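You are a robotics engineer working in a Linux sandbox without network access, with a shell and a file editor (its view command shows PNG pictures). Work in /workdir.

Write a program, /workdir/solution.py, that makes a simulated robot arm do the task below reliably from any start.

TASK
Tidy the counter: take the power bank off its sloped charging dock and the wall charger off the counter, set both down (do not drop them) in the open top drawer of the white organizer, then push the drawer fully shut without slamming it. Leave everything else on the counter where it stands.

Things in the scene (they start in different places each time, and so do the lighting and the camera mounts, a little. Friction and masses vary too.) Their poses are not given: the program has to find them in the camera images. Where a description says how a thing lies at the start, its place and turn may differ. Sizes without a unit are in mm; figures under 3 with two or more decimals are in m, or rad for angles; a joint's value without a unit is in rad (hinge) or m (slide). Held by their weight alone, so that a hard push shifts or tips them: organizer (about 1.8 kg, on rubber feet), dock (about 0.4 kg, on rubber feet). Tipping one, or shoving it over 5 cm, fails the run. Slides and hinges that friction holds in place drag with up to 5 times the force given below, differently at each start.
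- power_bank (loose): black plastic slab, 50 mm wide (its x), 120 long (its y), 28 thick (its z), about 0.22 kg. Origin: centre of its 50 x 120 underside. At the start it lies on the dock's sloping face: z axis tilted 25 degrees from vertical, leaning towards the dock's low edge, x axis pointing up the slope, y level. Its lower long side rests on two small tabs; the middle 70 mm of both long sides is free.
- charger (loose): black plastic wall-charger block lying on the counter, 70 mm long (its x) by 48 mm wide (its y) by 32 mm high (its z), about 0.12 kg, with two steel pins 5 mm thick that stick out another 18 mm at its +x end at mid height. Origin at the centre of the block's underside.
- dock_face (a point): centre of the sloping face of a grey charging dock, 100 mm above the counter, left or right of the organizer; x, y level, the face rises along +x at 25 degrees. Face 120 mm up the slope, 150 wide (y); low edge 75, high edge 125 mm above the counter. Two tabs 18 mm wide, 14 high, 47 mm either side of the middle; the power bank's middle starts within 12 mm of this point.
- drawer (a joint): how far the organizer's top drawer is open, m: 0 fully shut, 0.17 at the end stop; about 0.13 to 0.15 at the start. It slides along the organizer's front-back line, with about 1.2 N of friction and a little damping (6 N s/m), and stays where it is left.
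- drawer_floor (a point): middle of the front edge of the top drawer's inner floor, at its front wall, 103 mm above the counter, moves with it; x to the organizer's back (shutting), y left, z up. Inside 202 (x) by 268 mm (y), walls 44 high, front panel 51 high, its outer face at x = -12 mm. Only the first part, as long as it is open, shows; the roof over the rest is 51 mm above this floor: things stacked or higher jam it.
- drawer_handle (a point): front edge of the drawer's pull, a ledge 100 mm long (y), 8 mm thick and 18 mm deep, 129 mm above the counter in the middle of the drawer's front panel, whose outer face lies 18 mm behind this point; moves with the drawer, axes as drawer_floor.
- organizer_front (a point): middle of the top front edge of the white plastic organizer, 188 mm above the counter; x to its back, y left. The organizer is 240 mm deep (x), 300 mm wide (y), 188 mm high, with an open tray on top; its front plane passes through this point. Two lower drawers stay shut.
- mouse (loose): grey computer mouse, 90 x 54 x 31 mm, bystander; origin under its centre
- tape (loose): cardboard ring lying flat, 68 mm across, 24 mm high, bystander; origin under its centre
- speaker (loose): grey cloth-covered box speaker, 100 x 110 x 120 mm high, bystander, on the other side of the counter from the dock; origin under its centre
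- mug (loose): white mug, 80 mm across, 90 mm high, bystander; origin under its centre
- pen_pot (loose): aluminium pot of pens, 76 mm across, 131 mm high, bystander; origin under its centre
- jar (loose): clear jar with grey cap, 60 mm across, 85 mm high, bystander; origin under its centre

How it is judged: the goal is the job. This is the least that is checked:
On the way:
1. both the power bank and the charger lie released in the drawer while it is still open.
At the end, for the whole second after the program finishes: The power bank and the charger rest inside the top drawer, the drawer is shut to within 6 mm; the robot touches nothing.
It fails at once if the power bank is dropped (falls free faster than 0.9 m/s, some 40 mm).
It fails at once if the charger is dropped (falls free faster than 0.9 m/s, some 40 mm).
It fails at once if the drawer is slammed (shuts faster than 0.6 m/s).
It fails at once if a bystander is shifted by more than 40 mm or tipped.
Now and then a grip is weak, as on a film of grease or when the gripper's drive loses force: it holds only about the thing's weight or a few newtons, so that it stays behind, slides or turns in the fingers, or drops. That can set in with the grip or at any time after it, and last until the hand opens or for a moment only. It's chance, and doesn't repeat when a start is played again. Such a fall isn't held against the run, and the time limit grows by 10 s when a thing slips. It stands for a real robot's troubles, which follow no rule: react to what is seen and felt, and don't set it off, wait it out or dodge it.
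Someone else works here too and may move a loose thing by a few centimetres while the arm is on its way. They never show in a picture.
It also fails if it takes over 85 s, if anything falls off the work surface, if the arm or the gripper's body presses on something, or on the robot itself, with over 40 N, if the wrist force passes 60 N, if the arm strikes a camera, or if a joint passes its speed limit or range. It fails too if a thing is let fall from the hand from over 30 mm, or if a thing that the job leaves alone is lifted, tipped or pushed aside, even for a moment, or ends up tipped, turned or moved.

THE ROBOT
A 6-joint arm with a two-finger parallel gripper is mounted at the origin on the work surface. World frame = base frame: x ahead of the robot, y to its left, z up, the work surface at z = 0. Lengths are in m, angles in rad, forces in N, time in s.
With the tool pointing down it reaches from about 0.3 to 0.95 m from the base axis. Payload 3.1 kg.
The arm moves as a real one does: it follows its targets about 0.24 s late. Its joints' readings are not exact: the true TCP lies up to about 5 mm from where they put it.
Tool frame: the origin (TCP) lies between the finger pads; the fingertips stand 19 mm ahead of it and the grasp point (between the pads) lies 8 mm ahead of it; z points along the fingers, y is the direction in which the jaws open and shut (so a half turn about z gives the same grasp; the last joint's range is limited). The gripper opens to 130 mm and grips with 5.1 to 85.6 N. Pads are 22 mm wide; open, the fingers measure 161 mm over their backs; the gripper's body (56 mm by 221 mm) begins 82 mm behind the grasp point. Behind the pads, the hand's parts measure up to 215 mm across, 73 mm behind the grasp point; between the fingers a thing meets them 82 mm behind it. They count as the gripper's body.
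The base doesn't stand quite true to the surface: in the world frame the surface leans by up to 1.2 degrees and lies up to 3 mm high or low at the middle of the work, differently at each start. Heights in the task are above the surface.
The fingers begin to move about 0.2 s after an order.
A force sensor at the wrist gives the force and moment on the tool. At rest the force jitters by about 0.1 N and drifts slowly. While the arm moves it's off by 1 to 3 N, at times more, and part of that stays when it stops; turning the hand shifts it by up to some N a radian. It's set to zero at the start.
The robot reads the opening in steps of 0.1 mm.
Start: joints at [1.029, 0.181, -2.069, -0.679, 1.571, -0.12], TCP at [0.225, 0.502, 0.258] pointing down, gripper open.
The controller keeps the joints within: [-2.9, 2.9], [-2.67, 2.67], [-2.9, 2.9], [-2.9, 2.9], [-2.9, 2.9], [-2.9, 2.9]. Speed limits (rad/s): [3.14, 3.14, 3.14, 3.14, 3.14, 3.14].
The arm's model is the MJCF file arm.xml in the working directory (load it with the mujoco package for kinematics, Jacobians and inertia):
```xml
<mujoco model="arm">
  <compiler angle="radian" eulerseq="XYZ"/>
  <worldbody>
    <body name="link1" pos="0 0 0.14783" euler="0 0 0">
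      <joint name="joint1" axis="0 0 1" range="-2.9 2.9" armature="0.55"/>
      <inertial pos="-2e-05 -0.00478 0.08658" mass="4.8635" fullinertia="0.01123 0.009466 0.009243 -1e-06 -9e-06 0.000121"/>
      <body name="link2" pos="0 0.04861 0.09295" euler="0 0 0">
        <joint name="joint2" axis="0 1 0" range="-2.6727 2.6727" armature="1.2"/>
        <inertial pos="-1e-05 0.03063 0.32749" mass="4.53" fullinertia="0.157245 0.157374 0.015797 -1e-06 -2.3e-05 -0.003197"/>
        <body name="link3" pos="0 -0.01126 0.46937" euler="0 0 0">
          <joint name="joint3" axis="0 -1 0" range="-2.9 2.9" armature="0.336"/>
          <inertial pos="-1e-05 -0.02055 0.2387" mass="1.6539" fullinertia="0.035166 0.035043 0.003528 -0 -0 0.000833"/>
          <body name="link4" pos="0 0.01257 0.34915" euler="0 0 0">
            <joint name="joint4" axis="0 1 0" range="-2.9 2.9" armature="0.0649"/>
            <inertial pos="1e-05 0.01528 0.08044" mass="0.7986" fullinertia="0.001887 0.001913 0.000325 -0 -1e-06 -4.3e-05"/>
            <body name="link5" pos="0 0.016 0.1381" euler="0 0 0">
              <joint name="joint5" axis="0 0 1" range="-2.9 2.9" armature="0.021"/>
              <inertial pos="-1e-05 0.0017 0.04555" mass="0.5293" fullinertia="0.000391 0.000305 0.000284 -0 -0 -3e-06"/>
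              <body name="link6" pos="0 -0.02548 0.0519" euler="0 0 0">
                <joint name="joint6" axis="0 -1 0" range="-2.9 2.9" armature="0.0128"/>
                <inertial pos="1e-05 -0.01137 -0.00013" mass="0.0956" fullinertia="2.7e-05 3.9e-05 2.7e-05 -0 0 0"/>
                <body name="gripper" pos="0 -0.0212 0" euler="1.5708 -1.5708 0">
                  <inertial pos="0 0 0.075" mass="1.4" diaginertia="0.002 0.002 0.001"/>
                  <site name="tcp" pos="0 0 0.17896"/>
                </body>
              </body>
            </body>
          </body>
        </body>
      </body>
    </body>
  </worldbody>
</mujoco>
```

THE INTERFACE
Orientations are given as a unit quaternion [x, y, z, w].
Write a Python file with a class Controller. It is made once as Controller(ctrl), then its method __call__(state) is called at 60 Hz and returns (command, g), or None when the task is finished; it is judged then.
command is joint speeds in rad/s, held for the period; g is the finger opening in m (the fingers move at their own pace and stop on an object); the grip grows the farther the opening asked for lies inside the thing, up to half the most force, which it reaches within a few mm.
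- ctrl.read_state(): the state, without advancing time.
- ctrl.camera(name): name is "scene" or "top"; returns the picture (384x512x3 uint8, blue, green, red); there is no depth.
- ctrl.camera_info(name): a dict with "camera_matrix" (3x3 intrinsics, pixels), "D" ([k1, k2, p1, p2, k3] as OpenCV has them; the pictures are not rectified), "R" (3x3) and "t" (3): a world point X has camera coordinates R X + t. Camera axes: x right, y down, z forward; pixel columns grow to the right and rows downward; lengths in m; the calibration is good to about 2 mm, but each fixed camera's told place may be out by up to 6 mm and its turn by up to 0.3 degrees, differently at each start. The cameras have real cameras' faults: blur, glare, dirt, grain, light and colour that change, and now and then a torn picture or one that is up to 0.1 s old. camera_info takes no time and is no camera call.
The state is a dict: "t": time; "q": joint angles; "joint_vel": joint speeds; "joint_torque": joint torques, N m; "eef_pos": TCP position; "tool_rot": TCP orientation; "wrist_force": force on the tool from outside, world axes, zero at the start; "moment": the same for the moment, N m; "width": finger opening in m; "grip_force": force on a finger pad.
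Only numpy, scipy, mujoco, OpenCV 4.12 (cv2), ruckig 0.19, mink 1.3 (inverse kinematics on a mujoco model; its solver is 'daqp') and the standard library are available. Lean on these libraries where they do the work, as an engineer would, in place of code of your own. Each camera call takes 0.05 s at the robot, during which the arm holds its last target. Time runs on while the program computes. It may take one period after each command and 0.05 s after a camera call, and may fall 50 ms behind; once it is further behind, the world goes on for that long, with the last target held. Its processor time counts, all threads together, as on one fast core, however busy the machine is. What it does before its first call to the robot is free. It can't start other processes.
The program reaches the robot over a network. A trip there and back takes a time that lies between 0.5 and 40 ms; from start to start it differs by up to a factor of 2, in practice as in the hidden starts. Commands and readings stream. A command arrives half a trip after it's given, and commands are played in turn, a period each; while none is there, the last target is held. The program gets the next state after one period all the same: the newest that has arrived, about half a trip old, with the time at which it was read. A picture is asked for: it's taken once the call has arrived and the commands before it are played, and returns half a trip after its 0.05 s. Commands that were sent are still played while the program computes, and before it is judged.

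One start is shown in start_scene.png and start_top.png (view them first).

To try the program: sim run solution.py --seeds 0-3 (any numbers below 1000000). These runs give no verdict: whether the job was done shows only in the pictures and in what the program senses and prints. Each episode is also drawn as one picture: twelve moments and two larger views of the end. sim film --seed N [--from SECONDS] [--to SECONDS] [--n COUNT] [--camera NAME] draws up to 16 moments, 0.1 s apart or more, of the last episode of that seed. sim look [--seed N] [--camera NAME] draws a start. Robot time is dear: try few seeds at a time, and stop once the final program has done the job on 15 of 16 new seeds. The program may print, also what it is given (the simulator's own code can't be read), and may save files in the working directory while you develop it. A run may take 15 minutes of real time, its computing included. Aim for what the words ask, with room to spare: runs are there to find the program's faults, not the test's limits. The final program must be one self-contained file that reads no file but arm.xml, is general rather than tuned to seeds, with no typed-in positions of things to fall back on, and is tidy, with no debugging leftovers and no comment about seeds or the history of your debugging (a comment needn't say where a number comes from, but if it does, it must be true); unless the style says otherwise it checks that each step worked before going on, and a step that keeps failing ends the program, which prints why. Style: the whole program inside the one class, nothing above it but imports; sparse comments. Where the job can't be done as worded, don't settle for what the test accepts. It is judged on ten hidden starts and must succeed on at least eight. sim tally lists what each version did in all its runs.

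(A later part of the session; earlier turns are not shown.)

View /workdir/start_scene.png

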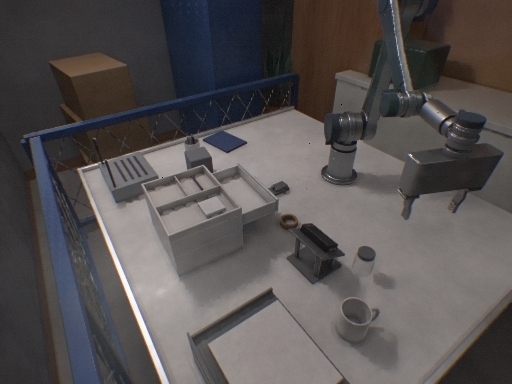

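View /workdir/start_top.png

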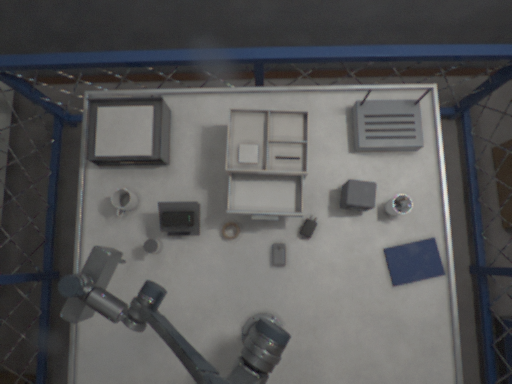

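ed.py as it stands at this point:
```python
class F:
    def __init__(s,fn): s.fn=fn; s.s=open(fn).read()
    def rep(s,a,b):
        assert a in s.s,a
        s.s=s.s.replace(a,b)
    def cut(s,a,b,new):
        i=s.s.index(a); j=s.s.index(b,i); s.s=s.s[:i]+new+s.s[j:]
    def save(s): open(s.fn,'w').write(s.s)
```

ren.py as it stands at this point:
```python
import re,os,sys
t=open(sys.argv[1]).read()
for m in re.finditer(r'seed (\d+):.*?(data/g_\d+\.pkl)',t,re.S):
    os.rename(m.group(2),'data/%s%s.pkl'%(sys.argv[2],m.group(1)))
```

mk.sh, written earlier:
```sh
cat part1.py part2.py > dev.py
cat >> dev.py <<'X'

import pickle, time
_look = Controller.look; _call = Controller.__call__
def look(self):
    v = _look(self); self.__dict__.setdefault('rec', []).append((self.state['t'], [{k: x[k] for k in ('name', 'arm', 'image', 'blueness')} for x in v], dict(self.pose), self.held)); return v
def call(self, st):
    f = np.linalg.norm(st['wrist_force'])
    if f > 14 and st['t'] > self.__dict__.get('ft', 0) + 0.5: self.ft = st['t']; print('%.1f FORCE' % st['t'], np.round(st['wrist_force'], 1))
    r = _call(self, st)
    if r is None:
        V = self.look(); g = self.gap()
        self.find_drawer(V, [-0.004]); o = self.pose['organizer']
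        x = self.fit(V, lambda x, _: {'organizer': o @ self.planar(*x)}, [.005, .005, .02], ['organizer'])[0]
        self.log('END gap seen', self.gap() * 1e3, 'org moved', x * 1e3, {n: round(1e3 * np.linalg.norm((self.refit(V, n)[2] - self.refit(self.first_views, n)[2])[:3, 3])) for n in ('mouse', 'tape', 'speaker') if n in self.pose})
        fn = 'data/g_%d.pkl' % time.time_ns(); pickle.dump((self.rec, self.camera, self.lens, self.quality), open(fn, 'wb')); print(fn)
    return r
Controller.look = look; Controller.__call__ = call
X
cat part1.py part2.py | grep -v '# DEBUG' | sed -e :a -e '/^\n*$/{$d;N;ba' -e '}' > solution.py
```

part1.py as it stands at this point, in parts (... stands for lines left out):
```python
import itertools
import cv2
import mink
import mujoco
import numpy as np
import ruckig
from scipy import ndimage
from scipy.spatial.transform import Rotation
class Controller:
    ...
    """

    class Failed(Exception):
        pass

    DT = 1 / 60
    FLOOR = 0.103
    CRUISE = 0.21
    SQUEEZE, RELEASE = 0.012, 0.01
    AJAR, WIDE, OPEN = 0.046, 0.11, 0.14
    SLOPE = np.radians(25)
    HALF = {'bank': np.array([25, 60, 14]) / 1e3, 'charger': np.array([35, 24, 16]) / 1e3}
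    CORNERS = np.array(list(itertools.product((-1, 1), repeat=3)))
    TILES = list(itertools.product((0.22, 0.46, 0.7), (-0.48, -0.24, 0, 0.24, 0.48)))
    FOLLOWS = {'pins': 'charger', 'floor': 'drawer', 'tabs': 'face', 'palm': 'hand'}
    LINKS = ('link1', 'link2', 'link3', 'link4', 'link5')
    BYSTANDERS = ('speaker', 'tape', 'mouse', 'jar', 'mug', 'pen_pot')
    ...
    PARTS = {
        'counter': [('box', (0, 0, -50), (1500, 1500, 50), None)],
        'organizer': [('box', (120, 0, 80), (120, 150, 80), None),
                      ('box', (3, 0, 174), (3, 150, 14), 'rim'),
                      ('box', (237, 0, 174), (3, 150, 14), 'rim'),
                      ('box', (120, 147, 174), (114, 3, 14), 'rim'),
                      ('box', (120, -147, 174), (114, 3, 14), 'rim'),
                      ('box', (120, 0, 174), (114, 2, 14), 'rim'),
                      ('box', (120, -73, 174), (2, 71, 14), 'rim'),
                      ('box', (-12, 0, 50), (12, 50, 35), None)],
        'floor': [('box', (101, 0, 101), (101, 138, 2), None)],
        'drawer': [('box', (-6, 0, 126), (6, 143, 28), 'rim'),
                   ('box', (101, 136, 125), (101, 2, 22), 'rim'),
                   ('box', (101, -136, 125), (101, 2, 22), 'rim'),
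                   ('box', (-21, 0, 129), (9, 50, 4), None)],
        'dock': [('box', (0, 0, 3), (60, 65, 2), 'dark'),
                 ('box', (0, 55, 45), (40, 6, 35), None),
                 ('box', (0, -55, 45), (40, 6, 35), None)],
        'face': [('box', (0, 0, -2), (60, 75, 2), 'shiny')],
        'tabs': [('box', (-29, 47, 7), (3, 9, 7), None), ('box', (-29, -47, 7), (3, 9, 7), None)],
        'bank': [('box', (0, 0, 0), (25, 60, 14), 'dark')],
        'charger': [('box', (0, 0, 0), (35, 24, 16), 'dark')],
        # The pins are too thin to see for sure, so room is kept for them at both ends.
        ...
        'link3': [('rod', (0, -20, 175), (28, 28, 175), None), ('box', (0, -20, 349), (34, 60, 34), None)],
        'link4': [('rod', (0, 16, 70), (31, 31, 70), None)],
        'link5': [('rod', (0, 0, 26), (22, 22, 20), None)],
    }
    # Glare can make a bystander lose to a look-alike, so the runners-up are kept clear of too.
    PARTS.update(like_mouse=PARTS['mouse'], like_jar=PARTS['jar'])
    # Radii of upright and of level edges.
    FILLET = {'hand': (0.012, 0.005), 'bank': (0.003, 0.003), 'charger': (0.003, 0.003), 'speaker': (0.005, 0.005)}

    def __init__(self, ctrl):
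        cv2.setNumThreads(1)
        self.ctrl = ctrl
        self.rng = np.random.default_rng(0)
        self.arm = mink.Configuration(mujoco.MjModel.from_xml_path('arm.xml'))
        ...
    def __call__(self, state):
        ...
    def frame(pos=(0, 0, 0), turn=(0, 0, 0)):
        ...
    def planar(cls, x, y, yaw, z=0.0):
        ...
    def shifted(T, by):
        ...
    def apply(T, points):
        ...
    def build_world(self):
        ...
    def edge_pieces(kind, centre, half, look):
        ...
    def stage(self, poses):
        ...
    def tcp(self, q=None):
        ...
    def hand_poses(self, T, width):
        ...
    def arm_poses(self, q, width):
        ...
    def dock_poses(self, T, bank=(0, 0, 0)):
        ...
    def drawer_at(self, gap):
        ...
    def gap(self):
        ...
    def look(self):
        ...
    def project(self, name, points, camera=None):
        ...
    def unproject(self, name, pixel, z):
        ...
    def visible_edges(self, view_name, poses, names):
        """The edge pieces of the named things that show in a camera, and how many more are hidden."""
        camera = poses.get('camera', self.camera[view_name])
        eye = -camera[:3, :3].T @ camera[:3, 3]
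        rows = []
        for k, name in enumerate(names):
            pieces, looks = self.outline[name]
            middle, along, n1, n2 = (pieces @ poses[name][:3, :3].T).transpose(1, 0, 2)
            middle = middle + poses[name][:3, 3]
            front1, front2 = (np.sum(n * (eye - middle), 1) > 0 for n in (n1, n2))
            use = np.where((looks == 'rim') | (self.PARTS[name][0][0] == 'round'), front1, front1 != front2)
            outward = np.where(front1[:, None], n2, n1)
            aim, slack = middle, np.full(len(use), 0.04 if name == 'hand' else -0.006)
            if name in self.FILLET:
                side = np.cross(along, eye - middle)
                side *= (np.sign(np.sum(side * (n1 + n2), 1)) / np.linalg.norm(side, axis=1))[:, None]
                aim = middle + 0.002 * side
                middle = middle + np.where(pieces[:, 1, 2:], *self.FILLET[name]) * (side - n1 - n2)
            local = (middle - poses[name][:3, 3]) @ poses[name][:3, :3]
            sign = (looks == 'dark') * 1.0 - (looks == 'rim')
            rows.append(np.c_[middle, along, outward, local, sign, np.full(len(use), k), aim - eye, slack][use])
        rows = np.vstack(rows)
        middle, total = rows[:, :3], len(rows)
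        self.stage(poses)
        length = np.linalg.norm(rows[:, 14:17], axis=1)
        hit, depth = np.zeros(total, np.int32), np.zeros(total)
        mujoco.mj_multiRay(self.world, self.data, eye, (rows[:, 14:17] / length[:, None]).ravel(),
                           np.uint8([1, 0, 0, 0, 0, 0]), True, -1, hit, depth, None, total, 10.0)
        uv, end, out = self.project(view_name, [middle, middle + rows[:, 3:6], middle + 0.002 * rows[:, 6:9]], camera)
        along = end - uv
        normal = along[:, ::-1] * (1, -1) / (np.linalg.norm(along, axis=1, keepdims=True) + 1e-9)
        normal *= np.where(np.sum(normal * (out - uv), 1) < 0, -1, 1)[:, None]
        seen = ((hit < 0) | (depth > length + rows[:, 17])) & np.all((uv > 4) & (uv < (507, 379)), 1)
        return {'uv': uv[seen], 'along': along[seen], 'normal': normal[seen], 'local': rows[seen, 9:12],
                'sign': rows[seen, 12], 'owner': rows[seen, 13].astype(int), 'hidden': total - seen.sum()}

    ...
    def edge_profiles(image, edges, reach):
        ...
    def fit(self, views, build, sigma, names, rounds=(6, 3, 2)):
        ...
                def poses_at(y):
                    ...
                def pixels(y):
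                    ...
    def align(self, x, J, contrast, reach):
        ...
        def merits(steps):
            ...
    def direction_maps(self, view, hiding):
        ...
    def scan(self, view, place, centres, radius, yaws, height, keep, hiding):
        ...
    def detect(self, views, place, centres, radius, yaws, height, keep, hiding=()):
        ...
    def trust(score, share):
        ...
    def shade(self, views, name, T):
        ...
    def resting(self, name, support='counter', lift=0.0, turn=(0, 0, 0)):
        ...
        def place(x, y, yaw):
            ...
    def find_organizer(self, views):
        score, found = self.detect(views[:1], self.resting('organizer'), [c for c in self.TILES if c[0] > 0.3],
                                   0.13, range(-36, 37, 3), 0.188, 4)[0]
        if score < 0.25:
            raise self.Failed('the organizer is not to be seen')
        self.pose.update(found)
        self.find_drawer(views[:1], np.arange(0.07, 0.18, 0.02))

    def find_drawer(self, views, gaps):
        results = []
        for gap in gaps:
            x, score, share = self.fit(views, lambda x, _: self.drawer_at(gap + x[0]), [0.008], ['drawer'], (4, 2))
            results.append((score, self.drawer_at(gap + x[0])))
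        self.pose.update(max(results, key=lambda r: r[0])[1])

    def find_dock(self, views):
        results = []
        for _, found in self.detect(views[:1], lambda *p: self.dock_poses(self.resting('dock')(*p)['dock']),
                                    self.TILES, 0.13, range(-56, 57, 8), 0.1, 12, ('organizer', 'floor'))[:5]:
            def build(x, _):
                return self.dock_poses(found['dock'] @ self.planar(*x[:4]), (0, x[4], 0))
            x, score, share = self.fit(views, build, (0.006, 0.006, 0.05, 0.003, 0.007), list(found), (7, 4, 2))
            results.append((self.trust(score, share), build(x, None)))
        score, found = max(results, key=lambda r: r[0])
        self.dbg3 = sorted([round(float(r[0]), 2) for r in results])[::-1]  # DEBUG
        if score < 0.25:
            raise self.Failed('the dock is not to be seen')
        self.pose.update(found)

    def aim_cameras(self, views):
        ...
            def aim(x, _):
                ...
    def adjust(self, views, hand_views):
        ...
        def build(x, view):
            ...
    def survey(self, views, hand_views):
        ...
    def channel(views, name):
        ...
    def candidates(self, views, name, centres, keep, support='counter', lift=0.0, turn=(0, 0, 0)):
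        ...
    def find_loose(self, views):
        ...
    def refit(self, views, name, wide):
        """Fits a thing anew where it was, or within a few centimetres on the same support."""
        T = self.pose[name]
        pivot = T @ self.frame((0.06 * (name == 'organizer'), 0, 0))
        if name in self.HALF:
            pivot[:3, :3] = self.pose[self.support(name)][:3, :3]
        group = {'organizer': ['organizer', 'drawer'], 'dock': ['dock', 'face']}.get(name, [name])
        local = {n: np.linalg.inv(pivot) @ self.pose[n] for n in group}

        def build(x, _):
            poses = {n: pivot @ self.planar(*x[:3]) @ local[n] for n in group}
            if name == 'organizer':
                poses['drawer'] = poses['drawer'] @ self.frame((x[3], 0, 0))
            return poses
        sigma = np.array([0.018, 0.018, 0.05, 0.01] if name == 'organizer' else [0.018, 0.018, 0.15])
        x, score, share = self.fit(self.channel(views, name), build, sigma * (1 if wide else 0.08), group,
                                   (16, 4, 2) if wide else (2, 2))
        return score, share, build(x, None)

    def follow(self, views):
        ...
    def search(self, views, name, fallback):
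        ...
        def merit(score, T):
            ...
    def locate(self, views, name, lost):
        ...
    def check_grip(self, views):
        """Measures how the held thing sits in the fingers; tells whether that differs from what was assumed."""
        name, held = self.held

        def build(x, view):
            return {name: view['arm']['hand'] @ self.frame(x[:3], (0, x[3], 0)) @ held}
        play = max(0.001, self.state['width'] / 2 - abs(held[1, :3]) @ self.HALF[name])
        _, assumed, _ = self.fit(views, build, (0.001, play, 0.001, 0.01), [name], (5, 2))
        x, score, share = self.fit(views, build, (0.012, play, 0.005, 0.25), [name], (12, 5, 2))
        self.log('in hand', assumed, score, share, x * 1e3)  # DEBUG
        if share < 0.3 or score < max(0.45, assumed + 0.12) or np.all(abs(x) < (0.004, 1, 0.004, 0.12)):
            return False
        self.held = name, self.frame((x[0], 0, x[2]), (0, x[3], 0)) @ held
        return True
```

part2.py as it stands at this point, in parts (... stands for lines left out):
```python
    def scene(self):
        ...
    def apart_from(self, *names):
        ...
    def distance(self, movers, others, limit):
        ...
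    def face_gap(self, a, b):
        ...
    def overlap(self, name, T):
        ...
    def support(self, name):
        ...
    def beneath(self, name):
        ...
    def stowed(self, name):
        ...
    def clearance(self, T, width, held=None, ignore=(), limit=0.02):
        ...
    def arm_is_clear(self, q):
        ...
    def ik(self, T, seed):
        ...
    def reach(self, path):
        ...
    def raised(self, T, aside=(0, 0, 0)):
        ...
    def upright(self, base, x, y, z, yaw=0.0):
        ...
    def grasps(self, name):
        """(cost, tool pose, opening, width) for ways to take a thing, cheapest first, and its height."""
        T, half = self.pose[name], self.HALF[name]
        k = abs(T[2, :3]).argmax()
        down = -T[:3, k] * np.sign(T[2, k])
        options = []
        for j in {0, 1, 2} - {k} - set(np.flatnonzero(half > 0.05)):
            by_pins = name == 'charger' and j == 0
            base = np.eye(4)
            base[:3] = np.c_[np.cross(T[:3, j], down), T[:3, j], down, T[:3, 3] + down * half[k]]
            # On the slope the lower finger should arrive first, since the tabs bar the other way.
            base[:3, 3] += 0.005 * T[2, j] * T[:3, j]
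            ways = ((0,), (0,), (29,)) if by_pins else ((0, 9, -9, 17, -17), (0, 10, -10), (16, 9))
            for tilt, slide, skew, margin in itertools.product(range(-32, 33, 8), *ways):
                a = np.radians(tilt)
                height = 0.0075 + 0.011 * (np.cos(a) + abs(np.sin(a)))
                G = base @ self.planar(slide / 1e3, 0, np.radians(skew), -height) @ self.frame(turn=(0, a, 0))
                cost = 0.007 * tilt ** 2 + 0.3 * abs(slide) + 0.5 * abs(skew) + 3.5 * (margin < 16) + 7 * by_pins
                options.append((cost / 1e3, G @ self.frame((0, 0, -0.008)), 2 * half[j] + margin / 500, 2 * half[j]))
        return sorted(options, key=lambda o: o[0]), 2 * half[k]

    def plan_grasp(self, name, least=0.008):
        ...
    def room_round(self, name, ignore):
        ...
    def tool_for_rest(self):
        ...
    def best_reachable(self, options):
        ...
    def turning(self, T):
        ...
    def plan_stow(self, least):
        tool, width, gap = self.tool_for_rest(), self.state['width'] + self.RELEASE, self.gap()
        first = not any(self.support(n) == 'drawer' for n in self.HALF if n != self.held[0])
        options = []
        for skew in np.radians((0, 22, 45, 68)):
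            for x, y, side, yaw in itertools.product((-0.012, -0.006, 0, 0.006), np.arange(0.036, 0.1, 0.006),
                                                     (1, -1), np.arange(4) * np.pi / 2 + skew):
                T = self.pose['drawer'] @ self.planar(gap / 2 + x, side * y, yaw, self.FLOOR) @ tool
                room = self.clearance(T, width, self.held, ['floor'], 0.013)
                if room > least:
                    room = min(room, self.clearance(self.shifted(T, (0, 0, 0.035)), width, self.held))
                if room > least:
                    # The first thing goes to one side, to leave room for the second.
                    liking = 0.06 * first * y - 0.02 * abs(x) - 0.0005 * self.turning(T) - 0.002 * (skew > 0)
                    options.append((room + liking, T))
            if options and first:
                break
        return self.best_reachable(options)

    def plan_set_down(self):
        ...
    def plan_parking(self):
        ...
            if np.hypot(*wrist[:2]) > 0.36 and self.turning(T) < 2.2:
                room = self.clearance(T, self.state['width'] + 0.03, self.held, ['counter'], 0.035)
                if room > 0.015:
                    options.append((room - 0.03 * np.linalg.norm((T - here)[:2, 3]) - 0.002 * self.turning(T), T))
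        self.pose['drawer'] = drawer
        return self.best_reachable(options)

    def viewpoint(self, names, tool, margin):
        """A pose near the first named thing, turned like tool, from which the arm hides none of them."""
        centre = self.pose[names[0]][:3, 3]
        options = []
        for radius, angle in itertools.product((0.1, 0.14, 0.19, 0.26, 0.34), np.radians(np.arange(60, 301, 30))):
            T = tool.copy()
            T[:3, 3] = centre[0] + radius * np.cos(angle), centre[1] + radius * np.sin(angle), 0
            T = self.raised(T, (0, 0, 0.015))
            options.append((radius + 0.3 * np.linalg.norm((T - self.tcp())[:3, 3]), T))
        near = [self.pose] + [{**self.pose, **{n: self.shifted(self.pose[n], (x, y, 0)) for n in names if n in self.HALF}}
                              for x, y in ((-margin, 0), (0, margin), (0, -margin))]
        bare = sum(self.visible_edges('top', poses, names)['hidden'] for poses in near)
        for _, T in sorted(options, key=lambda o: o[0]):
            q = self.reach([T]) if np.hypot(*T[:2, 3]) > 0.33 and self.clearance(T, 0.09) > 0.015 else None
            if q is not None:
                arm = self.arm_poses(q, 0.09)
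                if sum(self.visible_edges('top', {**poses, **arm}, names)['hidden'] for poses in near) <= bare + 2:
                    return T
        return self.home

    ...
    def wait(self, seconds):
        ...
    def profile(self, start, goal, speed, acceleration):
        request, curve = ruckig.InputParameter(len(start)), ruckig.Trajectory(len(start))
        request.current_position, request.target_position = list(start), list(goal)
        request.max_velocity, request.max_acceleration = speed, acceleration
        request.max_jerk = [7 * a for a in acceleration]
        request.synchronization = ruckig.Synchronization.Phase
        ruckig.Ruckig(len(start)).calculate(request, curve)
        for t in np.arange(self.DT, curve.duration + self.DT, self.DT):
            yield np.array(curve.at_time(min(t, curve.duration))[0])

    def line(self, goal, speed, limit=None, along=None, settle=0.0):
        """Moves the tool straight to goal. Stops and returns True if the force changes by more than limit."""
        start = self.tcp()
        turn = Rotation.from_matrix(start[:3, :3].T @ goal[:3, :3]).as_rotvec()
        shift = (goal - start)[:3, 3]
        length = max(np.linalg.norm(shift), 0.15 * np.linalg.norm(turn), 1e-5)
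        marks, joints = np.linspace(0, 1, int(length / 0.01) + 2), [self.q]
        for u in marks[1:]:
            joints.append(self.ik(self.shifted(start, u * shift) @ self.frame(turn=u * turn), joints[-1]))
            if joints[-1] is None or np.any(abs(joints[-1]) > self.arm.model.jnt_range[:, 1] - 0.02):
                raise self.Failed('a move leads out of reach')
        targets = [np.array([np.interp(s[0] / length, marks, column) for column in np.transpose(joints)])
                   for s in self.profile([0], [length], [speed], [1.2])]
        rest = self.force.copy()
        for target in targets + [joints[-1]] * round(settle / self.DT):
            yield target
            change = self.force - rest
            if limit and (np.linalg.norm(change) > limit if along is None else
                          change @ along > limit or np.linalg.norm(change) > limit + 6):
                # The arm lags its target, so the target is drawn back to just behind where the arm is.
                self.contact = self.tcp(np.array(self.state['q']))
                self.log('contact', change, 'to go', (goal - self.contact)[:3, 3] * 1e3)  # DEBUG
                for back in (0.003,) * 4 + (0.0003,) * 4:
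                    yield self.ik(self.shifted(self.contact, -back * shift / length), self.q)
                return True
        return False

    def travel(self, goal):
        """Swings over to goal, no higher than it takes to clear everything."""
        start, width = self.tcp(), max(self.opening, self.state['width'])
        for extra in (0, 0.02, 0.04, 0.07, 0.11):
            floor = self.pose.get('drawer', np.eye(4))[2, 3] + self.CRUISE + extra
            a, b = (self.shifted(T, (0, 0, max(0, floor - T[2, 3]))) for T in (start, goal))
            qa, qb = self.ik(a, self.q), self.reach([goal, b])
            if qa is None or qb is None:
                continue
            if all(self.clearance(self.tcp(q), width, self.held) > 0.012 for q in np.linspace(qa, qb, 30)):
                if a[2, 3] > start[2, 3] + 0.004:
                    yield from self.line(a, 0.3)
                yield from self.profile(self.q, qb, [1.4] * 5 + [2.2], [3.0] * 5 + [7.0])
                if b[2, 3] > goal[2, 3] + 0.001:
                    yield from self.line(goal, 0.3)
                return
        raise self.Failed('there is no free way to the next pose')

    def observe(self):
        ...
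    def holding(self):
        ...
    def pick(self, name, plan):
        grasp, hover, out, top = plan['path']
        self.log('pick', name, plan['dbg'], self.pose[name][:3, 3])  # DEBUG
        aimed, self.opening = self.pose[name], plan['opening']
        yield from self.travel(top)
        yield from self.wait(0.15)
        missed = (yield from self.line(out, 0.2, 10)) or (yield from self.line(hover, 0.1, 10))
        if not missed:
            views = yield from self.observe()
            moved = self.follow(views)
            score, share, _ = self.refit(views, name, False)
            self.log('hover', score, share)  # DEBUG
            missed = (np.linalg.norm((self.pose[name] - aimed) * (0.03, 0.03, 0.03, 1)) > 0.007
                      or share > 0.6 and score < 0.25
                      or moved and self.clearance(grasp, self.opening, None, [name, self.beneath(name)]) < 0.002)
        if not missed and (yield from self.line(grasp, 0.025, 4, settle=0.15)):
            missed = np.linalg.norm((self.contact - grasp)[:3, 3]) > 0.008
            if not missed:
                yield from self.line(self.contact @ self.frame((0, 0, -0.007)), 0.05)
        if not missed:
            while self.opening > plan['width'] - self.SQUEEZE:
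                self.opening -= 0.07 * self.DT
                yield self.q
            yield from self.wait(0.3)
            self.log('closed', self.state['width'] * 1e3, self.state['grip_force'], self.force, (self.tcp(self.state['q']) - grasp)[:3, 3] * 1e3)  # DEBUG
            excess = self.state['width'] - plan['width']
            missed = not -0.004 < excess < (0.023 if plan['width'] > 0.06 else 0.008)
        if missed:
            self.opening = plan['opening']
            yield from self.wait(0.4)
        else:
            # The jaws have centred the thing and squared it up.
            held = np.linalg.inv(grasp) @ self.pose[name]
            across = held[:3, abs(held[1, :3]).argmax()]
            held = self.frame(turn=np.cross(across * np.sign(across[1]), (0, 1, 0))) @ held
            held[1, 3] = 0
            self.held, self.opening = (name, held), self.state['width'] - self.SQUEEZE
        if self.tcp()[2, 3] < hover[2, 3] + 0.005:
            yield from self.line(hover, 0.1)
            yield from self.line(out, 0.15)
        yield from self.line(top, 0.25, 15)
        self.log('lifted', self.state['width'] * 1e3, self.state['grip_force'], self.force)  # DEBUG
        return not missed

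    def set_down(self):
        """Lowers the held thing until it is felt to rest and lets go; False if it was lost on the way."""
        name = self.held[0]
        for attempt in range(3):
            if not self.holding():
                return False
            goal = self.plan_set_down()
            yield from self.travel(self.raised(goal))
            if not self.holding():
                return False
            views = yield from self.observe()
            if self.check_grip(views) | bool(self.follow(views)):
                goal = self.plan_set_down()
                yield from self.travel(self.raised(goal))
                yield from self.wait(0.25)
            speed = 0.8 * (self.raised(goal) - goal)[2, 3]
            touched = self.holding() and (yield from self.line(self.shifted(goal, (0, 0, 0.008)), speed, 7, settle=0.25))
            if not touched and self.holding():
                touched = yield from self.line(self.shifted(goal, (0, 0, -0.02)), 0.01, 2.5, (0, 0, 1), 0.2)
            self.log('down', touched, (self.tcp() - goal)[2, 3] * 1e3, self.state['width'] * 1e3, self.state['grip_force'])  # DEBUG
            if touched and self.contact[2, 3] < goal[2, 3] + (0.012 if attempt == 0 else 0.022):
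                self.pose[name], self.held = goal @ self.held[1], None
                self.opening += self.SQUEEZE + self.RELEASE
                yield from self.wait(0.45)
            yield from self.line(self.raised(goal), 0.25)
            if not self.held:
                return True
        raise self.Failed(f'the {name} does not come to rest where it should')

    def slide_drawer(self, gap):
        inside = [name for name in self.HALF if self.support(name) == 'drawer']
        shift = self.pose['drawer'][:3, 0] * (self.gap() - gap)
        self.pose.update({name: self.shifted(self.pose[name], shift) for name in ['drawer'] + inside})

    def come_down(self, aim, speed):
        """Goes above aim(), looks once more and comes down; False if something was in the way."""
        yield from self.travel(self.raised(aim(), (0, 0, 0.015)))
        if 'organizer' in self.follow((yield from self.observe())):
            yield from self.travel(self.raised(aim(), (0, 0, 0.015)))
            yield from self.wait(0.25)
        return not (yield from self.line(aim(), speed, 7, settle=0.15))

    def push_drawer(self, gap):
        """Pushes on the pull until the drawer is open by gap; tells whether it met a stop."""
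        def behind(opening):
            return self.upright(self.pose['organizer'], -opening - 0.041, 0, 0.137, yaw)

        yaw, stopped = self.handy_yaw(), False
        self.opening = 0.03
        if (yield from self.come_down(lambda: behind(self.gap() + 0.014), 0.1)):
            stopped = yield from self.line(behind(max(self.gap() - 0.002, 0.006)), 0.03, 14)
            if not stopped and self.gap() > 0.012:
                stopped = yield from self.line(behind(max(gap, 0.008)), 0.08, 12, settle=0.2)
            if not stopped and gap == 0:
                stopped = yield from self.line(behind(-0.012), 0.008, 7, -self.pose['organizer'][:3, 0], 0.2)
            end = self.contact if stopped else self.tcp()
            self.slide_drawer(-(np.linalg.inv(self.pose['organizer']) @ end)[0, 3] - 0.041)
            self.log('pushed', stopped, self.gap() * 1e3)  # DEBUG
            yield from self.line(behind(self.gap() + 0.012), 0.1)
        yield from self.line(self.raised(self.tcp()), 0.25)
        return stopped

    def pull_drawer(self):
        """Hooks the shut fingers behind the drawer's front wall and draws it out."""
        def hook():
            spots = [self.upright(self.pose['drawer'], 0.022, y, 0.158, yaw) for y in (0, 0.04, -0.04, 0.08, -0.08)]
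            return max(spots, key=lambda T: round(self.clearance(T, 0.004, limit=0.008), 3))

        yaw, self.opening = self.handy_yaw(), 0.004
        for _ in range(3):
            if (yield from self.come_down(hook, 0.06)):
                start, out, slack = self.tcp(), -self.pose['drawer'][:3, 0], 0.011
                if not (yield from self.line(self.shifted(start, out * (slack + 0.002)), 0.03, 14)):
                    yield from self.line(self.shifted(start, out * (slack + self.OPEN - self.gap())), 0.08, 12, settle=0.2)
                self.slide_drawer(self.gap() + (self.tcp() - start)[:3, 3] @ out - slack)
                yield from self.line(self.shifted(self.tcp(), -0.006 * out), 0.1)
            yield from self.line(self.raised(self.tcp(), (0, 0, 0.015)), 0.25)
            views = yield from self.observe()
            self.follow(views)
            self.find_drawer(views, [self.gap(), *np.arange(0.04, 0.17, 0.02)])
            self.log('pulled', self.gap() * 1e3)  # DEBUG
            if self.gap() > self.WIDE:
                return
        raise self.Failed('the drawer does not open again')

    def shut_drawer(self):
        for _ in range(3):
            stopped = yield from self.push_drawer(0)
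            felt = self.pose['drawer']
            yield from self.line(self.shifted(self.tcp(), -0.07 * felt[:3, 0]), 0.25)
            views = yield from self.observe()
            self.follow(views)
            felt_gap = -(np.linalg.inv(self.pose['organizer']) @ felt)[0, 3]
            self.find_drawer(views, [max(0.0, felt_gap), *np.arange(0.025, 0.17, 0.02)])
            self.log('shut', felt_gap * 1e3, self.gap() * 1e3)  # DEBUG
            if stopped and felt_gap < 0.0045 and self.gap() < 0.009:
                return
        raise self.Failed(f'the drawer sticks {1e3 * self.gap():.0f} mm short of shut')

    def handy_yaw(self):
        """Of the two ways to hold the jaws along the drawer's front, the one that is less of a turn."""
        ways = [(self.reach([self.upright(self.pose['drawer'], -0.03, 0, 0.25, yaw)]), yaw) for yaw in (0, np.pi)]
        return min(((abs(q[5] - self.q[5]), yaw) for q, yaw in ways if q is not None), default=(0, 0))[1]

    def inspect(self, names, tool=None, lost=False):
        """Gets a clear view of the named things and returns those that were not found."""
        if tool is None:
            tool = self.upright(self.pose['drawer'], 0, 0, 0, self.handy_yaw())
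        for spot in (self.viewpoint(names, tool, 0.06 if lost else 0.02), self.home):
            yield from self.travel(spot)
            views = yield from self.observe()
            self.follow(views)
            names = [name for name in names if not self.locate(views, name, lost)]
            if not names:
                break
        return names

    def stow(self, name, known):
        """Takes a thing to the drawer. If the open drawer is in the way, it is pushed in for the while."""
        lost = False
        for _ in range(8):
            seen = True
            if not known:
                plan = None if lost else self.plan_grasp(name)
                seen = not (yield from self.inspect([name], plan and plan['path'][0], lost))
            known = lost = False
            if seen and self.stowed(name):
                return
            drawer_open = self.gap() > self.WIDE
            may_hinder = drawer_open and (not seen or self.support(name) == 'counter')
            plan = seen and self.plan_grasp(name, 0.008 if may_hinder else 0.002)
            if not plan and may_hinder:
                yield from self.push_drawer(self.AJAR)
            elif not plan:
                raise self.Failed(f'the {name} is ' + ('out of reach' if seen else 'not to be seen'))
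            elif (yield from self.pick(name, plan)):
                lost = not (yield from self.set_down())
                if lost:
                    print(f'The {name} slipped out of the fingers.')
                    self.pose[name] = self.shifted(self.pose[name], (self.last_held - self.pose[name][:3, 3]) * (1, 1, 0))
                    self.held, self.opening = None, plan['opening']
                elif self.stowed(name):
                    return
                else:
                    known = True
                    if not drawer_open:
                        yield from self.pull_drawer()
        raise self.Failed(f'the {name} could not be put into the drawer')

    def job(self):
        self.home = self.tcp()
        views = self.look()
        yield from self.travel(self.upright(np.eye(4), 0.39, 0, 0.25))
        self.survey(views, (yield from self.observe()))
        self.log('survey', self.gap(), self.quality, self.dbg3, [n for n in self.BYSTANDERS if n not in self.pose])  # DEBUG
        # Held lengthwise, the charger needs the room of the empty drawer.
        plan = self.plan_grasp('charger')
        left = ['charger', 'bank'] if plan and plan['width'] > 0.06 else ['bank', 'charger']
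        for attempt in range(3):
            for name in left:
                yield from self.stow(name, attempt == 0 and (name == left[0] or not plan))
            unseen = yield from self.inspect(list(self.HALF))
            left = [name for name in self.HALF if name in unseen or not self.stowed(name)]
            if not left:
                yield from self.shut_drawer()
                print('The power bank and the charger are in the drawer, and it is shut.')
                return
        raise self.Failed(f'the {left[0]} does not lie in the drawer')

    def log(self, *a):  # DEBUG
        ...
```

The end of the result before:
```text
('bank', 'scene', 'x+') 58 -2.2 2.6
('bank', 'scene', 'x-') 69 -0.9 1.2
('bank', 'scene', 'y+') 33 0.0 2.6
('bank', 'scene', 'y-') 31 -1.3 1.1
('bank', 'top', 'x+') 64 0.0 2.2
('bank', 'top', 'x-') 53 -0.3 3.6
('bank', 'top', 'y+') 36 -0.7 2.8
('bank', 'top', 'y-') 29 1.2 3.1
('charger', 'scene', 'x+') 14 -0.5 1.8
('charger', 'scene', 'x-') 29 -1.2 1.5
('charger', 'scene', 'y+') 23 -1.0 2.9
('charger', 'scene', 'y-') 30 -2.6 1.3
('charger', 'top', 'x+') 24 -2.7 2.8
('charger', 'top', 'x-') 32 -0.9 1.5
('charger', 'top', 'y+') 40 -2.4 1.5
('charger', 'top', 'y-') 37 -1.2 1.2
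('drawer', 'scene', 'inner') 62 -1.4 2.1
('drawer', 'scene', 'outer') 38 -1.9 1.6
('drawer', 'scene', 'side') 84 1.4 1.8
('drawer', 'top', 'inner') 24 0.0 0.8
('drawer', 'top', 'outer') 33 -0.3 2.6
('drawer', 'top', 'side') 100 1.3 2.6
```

```bash
cd /workdir; python - <<'E'
from ed import F
f=F('part1.py')
f.rep("'bank': (0.003, 0.003), 'charger': (0.003, 0.003)","'bank': (0.004, 0.004), 'charger': (0.005, 0.005)")
f.rep("* (side - n1 - n2)\n","* (side - n1 - n2)\n                middle -= 0.0007 * (name in self.HALF) * side\n")
f.rep("AJAR, WIDE, OPEN = 0.046","SHUT, AJAR, WIDE, OPEN = -0.004, 0.046")
f.rep("    SHUT, AJAR","    # Values of gap(); the shut drawer's inner front wall lies just behind the organizer's front plane.\n    SHUT, AJAR")
f.rep("        return {'uv': uv[seen]","""        if len(names) == 1 and names[0] in self.HALF:
            # Black against black shows no edge.
            seen &= hit != self.geoms['bank' if names[0] == 'charger' else 'charger'][0]
        return {'uv': uv[seen]""")
f.cut("    def find_drawer(","    def find_dock",'''    def find_drawer(self, views, gaps, expected=None):
        results = []
        for gap in [*gaps, expected] if expected else gaps:
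            x, score, _ = self.fit(views, lambda x, _: self.drawer_at(gap + x[0]), [0.008], ['drawer'], (4, 2))
            results.append((score + 0.1 * (gap == expected), gap + x[0]))
        return max(results)[1]

''')
f.rep("        self.find_drawer(views[:1], np.arange(0.07, 0.18, 0.02))","        self.pose.update(self.drawer_at(self.find_drawer(views[:1], np.arange(0.09, 0.18, 0.02))))")
f.rep("""        x, score, share = self.fit(self.channel(views, name), build, sigma * (1 if wide else 0.08), group,""","""        shown = [n for n in group if n != 'drawer' or self.gap() > 0.03]
        x, score, share = self.fit(self.channel(views, name), build, sigma * (1 if wide else 0.08), shown,""")
f.rep("np.all(abs(x) < (0.004, 1, 0.004, 0.12))","np.all(abs(x) < (0.007, 1, 0.008, 0.17))")
f.rep("self.frame((x[0], 0, x[2]), (0, x[3], 0))","self.frame((x[0], 0, max(0, x[2])), (0, x[3] * (abs(x[3]) > 0.12), 0))")
f.save()

f=F('part2.py')
f.cut("                    # The first thing goes","            if options and first","""                    # The first thing goes to the side nearer the scene camera, to leave room for the second.
                    liking = first * (0.06 * y + 0.001 * side) - 0.02 * abs(x) - 0.001 * self.turning(T)
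                    liking -= 0.002 * (skew > 0) + 0.008 * abs(np.cos(yaw)) * (self.held[0] == 'bank')
                    options.append((room + liking, T))
""")
f.rep("if options and first:","if options and (first or max(o[0] for o in options) > 0.009):")
f.rep("[1.4] * 5 + [2.2], [3.0] * 5 + [7.0]","[1.7] * 5 + [2.4], [4.0] * 5 + [9.0]")
f.rep("[7 * a for a","[8 * a for a")
f.rep("[speed], [1.2])","[speed], [1.5])")
f.rep("        rest = self.force.copy()\n        for target in targets","        rest = self.force.copy()\n        for target in targets * int(length > 2e-4)")
f.rep("self.opening -= 0.07 * self.DT","self.opening -= 0.09 * self.DT")
f.rep("""            yield from self.line(hover, 0.1)
            yield from self.line(out, 0.15)
        yield from self.line(top, 0.25, 15)""","""            yield from self.line(hover, 0.15)
            yield from self.line(out, 0.2)
        yield from self.line(top, 0.3, 15)""")
f.rep("self.shifted(goal, (0, 0, 0.008))","self.shifted(goal, (0, 0, 0.007))")
f.cut("    def come_down(","    def handy_yaw",'''    def come_down(self, aim, speed):
        """Goes above aim(), looks unless it just has, and comes down; False if something was in the way."""
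        above = self.raised(aim(), self.ABOVE)
        if not np.allclose(above, self.tcp(), atol=0.006):
            yield from self.travel(above)
            if 'organizer' in self.follow((yield from self.observe())):
                yield from self.travel(self.raised(aim(), self.ABOVE))
                yield from self.wait(0.25)
        return not (yield from self.line(aim(), speed, 7, settle=0.15))

    def at_pull(self, gap, yaw):
        """The pose at which the fingers' edges touch the pull of a drawer that is open by gap."""
        return self.upright(self.pose['organizer'], -gap - self.PULL, 0, 0.137, yaw)

    def push_drawer(self, gap):
        """Pushes on the pull until the drawer is open by gap; tells whether it met a stop."""
        def push(to, speed, limit, **more):
            return self.line(self.at_pull(to, yaw), speed, limit, **more)

        yaw, stopped, near = self.handy_yaw(), False, self.SHUT + 0.008
        self.opening = 0.03
        if (yield from self.come_down(lambda: self.at_pull(max(self.gap(), near) + 0.014, yaw), 0.1)):
            stopped = yield from push(max(self.gap() - 0.002, near), 0.035, 12)
            if not stopped:
                stopped = yield from push(max(gap, near), 0.1, 11, settle=0.2)
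            if not stopped and gap == self.SHUT:
                # The stop is felt against the force that it takes to keep the drawer creeping.
                stopped = ((yield from push(gap + 0.003, 0.008, 9))
                           or (yield from push(gap - 0.006, 0.008, 4.5, along=-self.pose['drawer'][:3, 0], settle=0.2)))
            end = self.contact if stopped else self.tcp()
            self.slide_drawer(-(np.linalg.inv(self.pose['organizer']) @ end)[0, 3] - self.PULL)
            self.log('pushed', stopped, self.gap() * 1e3)  # DEBUG
            yield from push(self.gap() + 0.012, 0.1, None)
        yield from self.line(self.raised(self.tcp(), -0.03 * self.pose['drawer'][:3, 0]), 0.3)
        return stopped

    def pull_drawer(self):
        """Hooks the shut fingers behind the drawer's front wall and draws it out."""
        def hook():
            spots = [self.upright(self.pose['drawer'], 0.022, y, 0.158, yaw) for y in (0, -0.04, 0.04, -0.08, 0.08)]
            return max(spots, key=lambda T: round(self.clearance(T, 0.004, limit=0.008), 3))

        yaw, self.opening = self.handy_yaw(), 0.004
        for _ in range(3):
            if (yield from self.come_down(hook, 0.06)):
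                start, out, slack = self.tcp(), -self.pose['drawer'][:3, 0], 0.011
                if not (yield from self.line(self.shifted(start, out * (slack + 0.002)), 0.035, 12)):
                    stroke = slack + self.OPEN - self.gap()
                    yield from self.line(self.shifted(start, out * stroke), 0.1, 11, settle=0.2)
                self.slide_drawer(self.gap() + (self.tcp() - start)[:3, 3] @ out - slack)
                yield from self.line(self.shifted(self.tcp(), -0.006 * out), 0.1)
            yield from self.line(self.raised(self.tcp(), self.ABOVE), 0.3)
            views = yield from self.observe()
            self.follow(views)
            self.pose.update(self.drawer_at(self.find_drawer(views, np.arange(0.04, 0.17, 0.02), self.gap())))
            self.log('pulled', self.gap() * 1e3)  # DEBUG
            if self.gap() > self.WIDE:
                return
        raise self.Failed('the drawer does not open again')

    def shut_drawer(self):
        for allowed in (0.003, 0.005, 0.005):
            stopped = yield from self.push_drawer(self.SHUT)
            felt = self.pose['drawer']
            # Where the stop was felt counts from where the organizer stands now.
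            self.follow((yield from self.observe()))
            gap = -(np.linalg.inv(self.pose['organizer']) @ felt)[0, 3]
            self.pose.update(self.drawer_at(max(gap, self.SHUT)))
            self.log('shut', gap * 1e3)  # DEBUG
            if gap - self.SHUT < (allowed if stopped else -0.004):
                return
        raise self.Failed(f'the drawer sticks {1e3 * (gap - self.SHUT):.0f} mm short of shut')

''')
f.rep("T = self.raised(T, (0, 0, 0.015))","T = self.raised(T, self.ABOVE)")
f.cut("    def inspect(","            yield from self.travel(spot)",'''    def inspect(self, names, first_spot, lost=False):
        """Looks for the named things, if need be with the arm right out of the way; returns those not found."""
        for spot in (first_spot, self.home):
''')
f.rep("""                seen = not (yield from self.inspect([name], plan and plan['path'][0], lost))""","""                tool = plan['path'][0] if plan else self.upright(self.pose['drawer'], 0, 0, 0, self.handy_yaw())
                seen = not (yield from self.inspect([name], self.viewpoint(name, tool, 0.06 if lost else 0.02), lost))""")
f.rep("            unseen = yield from self.inspect(list(self.HALF))","            self.opening = 0.03\n            before_pull = self.raised(self.at_pull(self.gap() + 0.014, self.handy_yaw()), self.ABOVE)\n            unseen = yield from self.inspect(list(self.HALF), before_pull)")
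f.cut("    def viewpoint(","        options = []\n        for radius",'''    def viewpoint(self, name, tool, margin):
        """A pose near a thing, turned like tool, from which the arm hides neither it nor a margin round it."""
        centre = self.pose[name][:3, 3]
''')
f.cut("        near = [self.pose] +","        bare =","""        near = [{**self.pose, name: self.shifted(self.pose[name], (x, y, 0))}
                for x, y in ((0, 0), (-margin, 0), (0, margin), (0, -margin))]
""")
f.rep("poses, names)['hidden']","poses, [name])['hidden']"); f.rep("**arm}, names)['hidden']","**arm}, [name])['hidden']")
f.save()
f=F('part1.py'); f.rep("    CRUISE = 0.21\n","    CRUISE, ABOVE = 0.21, (0, 0, 0.015)\n    PULL = 0.041\n"); f.save()
E
sh mk.sh; sim run dev.py --seeds 6-9 | tee r.log; python ren.py r.log r
```

```text
seed 6: ran (39.71 s, 2.51 s of it while the program computed)
  peaks (forces smoothed over 0.04 s; joint_speed as a share of its limit): {'wrist_N': 14.1, 'joint_speed': 0.65}
  printed:
    2.4 survey 0.147 {'bank': (0.84), 'charger': (0.82)} [0.64, 0.31, 0.3, 0.2, 0.18] ['mug', 'pen_pot']
    2.4 pick bank (20.0, 0.0, (0, 0), (24.27), 50) [ 0.53  -0.461  0.113]
    6.3 hover 0.721 1.0
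    8.8 closed 49.79 42.8 [-1.262 -1.316  1.089] [-0.308 -0.141 -0.306]
    9.8 lifted 49.79 42.8 [-0.429 -1.922 -1.566]
    9.8 goal 14.0 [-1.     0.    -0.     0.061  0.06   0.129]
    11.6 in hand 0.76 0.783 0.867 [ 1.59 -0.37 -1.67  7.83]
    11.6 moved mouse 0.582 0.784 0.545 [array([ 3., -4.])]
    11.6 goal 14.0 [-1.     0.    -0.     0.061  0.06   0.129]
    14.9 contact [-0.85  0.16  2.66] to go [ -0.35  -0.28 -17.87]
    15.1 down True -1.826 49.79 42.8
    17.8 refit charger 0.814 0.824 1.0 [ 0.017 -0.192 -0.001] -0.847
    17.8 pick charger (20.0, 0.0, (0, 0), (0.79), 48) [0.521 0.113 0.02 ]
    20.4 hover 0.782 0.727
    23.0 closed 47.84 42.57 [ 0.247 -1.248  0.917] [-0.035 -0.597 -0.137]
    24.3 lifted 47.84 42.57 [ 0.801 -0.931  0.702]
    24.3 goal 14.65 [ 0.    -1.     0.     0.073 -0.054  0.13 ]
    26.0 in hand 0.572 0.694 0.864 [ 0.41 -0.1   5.12 67.33]
    28.4 contact [-0.51  0.28  2.81] to go [ -0.27   0.41 -22.07]
    28.5 down True 2.37 47.84 37.59
    31.1 refit bank 0.718 0.849 1.0 [ 1.62  -0.657 -0.024] -0.574
    31.1 refit charger 0.71 0.824 0.864 [ 1.39  1.82 -0.01] -0.678
    36.0 contact [-4.52  0.76  2.99] to go [ 7.09 -0.34 -0.03]
    36.1 FORCE [-11.1   3.2   8.1]
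    36.2 pushed True -2.91
    37.9 shut -2.91
    The power bank and the charger are in the drawer, and it is shut.
    37.9 END {'organizer': 1, 'dock': 1, 'mouse': 3, 'tape': 0, 'speaker': 0}
    data/g_1799219122071371237.pkl
seed 7: ran (43.55 s, 3.28 s of it while the program computed)
  peaks (forces smoothed over 0.04 s; joint_speed as a share of its limit): {'wrist_N': 13.22, 'joint_speed': 0.74}
  printed:
    2.4 survey 0.131 {'bank': (0.69), 'charger': (0.76)} [0.63, 0.34, 0.29, 0.29, 0.17] []
    2.4 pick charger (20.0, 8.79, (-0.02, 0), (17.00), 70) [ 0.486 -0.068  0.016]
    7.3 hover 0.678 0.5
    10.2 closed 86.94 42.76 [-0.616  0.029  1.012] [ 0.152 -0.033  0.092]
    11.9 lifted 86.94 42.76 [-0.388 -0.319 -0.728]
    11.9 goal 15.53 [-0.    -1.    -0.     0.063  0.054  0.132]
    13.8 in hand 0.683 0.844 0.818 [-8.9  -8.86  2.01 41.76]
    13.8 goal 15.53 [-0.    -1.    -0.     0.071  0.054  0.136]
    17.2 contact [-0.37 -0.51  2.84] to go [ -0.53  -0.11 -18.61]
    17.3 down True -1.087 86.94 42.74
    20.9 moved charger 0.248 0.661 1.0 [array([ 4., 10.])]
    20.9 refit bank 0.645 0.696 1.0 [-0.31  -0.153 -0.156] -0.944
    20.9 pick bank (20.0, 0.0, (0, 0), (25.40), 50) [ 0.525 -0.321  0.106]
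    23.3 hover 0.703 1.0
    25.7 closed 49.79 42.71 [-1.979 -1.122  0.084] [-0.244 -0.21  -0.237]
    26.7 lifted 49.79 42.71 [-1.171 -1.232 -1.414]
    26.7 goal 7.66 [-1.     0.    -0.     0.054 -0.066  0.13 ]
    28.7 in hand 0.706 0.736 0.833 [ -2.35   0.41  -1.29 -23.27]
    31.4 contact [-0.84  0.29  3.05] to go [ -0.36  -0.18 -19.23]
    31.6 down True -0.467 49.79 42.71
    34.4 refit bank 0.589 0.696 0.867 [0.141 1.652 0.03 ] -0.618
    34.4 refit charger 0.505 0.763 0.773 [-0.404  0.046 -0.001] -0.914
    34.4 search charger 1.041 [0.62  0.138 0.123] [-0.018  0.004  1.   ]
    39.9 contact [-4.62 -0.82  3.07] to go [ 5.55 -0.39  0.08]
    40.0 pushed True -4.44
    41.8 shut -4.44
    The power bank and the charger are in the drawer, and it is shut.
    41.8 END {'organizer': 0, 'dock': 1, 'mouse': 1, 'tape': 16, 'speaker': 1}
    data/g_1799219124804337964.pkl
seed 8: ran (46.41 s, 2.65 s of it while the program computed)
  peaks (forces smoothed over 0.04 s; joint_speed as a share of its limit): {'wrist_N': 7.41, 'joint_speed': 0.58}; upsets: ['organizer was moved 16 mm at 35.6 s']
  printed:
    2.4 survey 0.144 {'bank': (0.80), 'charger': (0.82)} [0.56, 0.56, 0.56, 0.22, 0.16] []
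    2.4 pick bank (20.0, 0.0, (0, 0), (24.07), 50) [0.546 0.335 0.111]
    6.3 hover 0.821 0.9
    8.8 closed 49.79 42.68 [-0.601  0.234 -0.123] [-0.143  0.055 -0.181]
    9.7 lifted 49.79 42.67 [-0.567 -0.246 -0.37 ]
    9.7 goal 12.75 [ 1.    -0.     0.     0.06   0.06   0.129]
    11.5 in hand 0.793 0.795 0.833 [-0.36  0.06  1.13  2.44]
    11.5 moved tape 0.364 0.597 1.0 [array([10., 12.])]
    11.5 goal 12.75 [ 1.    -0.     0.     0.06   0.06   0.129]
    14.5 contact [-0.56  0.08  2.71] to go [ -0.52   0.23 -21.14]
    14.6 down True 1.445 49.79 42.63
    17.7 moved tape 0.417 0.573 1.0 [array([-11., -12.])]
    17.7 refit charger 0.824 0.823 1.0 [ 0.056  0.009 -0.001] -0.677
    17.7 pick charger (19.54, 6.73, (0, 0), (23.16), 48) [ 0.489 -0.205  0.016]
    20.3 hover 0.788 0.5
    22.9 closed 47.84 42.8 [-0.317  1.542 -0.224] [-0.336  0.332 -0.182]
    24.2 lifted 47.84 42.8 [-0.646  0.297  0.061]
    24.2 goal 17.22 [ 0.    -1.     0.     0.06  -0.06   0.132]
    25.7 in hand 0.672 0.798 0.818 [-3.12 -0.22  4.66 50.86]
    28.1 contact [-1.47 -0.27  2.98] to go [ -0.45  -0.26 -23.17]
    28.2 down True 3.47 47.84 42.8
    31.0 refit bank 0.756 0.809 0.833 [ 0.195 -0.077 -0.003] -0.547
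    31.0 refit charger 0.763 0.823 1.0 [ 2.93  2.45 -0.05] -0.649
    36.8 pushed False -10.0
    38.5 moved organizer 0.222 0.42 1.0 [array([ 9., 12.]), array([ 9., 12.])]
    38.5 shut 0.083
    42.8 contact [-4.43 -0.49  3.07] to go [ 8.81  0.71 -0.11]
    42.9 pushed True -1.161
    44.6 shut -1.161
    The power bank and the charger are in the drawer, and it is shut.
    44.6 END {'organizer': 15, 'dock': 1, 'mouse': 13, 'tape': 0, 'speaker': 0}
    data/g_1799219130445559468.pkl
seed 9: ran (64.99 s, 3.42 s of it while the program computed)
  peaks (forces smoothed over 0.04 s; joint_speed as a share of its limit): {'wrist_N': 13.9, 'joint_speed': 0.75}; upsets: ['organizer was moved 22 mm at 39.9 s']
  printed:
    2.4 survey 0.14 {'bank': (0.86), 'charger': (0.78)} [0.61, 0.61, 0.25, 0.22, 0.16] []
    2.4 pick bank (20.0, 0.0, (0, 0), (23.54), 50) [ 0.48  -0.265  0.11 ]
    6.5 hover 0.871 0.967
    8.9 closed 49.79 42.7 [-1.003  0.598  1.719] [ 0.437 -0.037  0.358]
    9.9 lifted 49.79 42.68 [-0.563 -0.726 -0.477]
    9.9 goal 11.11 [-1.     0.    -0.     0.058  0.06   0.129]
    11.8 in hand 0.718 0.734 0.833 [ -4.23   0.23  -2.19 -15.24]
    14.4 contact [-0.16 -0.35  3.45] to go [ -0.48  -0.42 -20.  ]
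    14.6 down True 0.303 49.79 42.7
    20.9 pushed False 46.0
    23.4 moved tape 0.206 0.499 1.0 [array([13.,  7.])]
    23.4 refit charger 0.713 0.783 1.0 [ 0.224  0.612 -0.013] -0.877
    23.4 pick charger (20.0, 7.0, (0, 0), (1.74), 70) [ 0.445 -0.127  0.018]
    26.2 moved charger 0.593 0.782 0.773 [array([3., 2.])]
    26.2 moved tape 0.317 0.522 1.0 [array([-13.,  -7.])]
    26.2 hover 0.782 0.773
    29.0 closed 87.48 42.59 [-1.575 -0.444  0.804] [-0.277 -0.232 -0.113]
    30.3 lifted 87.48 42.6 [ 1.28  -0.612 -0.136]
    30.3 goal 20.0 [-0.866 -0.5    0.    -0.254 -0.151  0.026]
    32.0 in hand 0.725 0.763 0.727 [2.11 5.5  0.97 9.86]
    35.0 contact [-0.57  0.78  4.04] to go [-1.000e-02  5.900e-01 -1.718e+01]
    35.1 down True -2.52 87.48 42.59
    38.3 moved charger 0.595 0.73 1.0 [array([-7., -7.])]
    39.9 FORCE [-11.6  -4.6   8.4]
    43.3 moved organizer 0.289 0.447 0.901 [array([-16.,  -8.]), array([-4., -7.])]
    43.3 pulled 127.56
    43.3 pick charger (20.0, 0.0, (0, 0), (1.74), 48) [ 0.341 -0.144  0.021]
    46.2 moved bank 0.304 0.819 1.0 [array([15.,  7.])]
    46.2 hover 0.633 0.818
    48.8 closed 47.84 42.76 [-0.556 -0.274  0.293] [-0.227 -0.343 -0.043]
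    50.0 lifted 47.84 42.75 [-0.38  -1.261 -0.575]
    50.0 goal 10.78 [ 0.    -1.    -0.     0.064 -0.06   0.129]
    51.7 in hand 0.46 0.807 0.818 [-2.56 -0.17  7.76 52.61]
    53.5 contact [-1.02  0.05  2.75] to go [ -0.32   0.14 -27.31]
    53.7 down True 7.61 47.84 42.75
    56.2 refit bank 0.776 0.861 1.0 [ 0.117  0.16  -0.005] -0.671
    56.2 refit charger 0.808 0.783 1.0 [-0.394 -0.011  0.011] -0.714
    61.3 contact [-4.69  0.08  4.23] to go [ 3.5   0.25 -0.1 ]
    61.4 FORCE [-11.4  -0.6   9.8]
    61.5 pushed True -6.49
    63.2 moved tape 0.256 0.492 1.0 [array([12.,  9.])]
    63.2 shut -6.49
    The power bank and the charger are in the drawer, and it is shut.
    63.2 END {'organizer': 18, 'dock': 2, 'mouse': 1, 'tape': 15, 'speaker': 0}
    data/g_1799219151807432095.pkl
seed 6 drawn, picture: /workdir/pics/film_61_6.png
seed 7 drawn, picture: /workdir/pics/film_61_7.png
seed 8 drawn, picture: /workdir/pics/film_61_8.png
seed 9 drawn, picture: /workdir/pics/film_61_9.png
4 run
```

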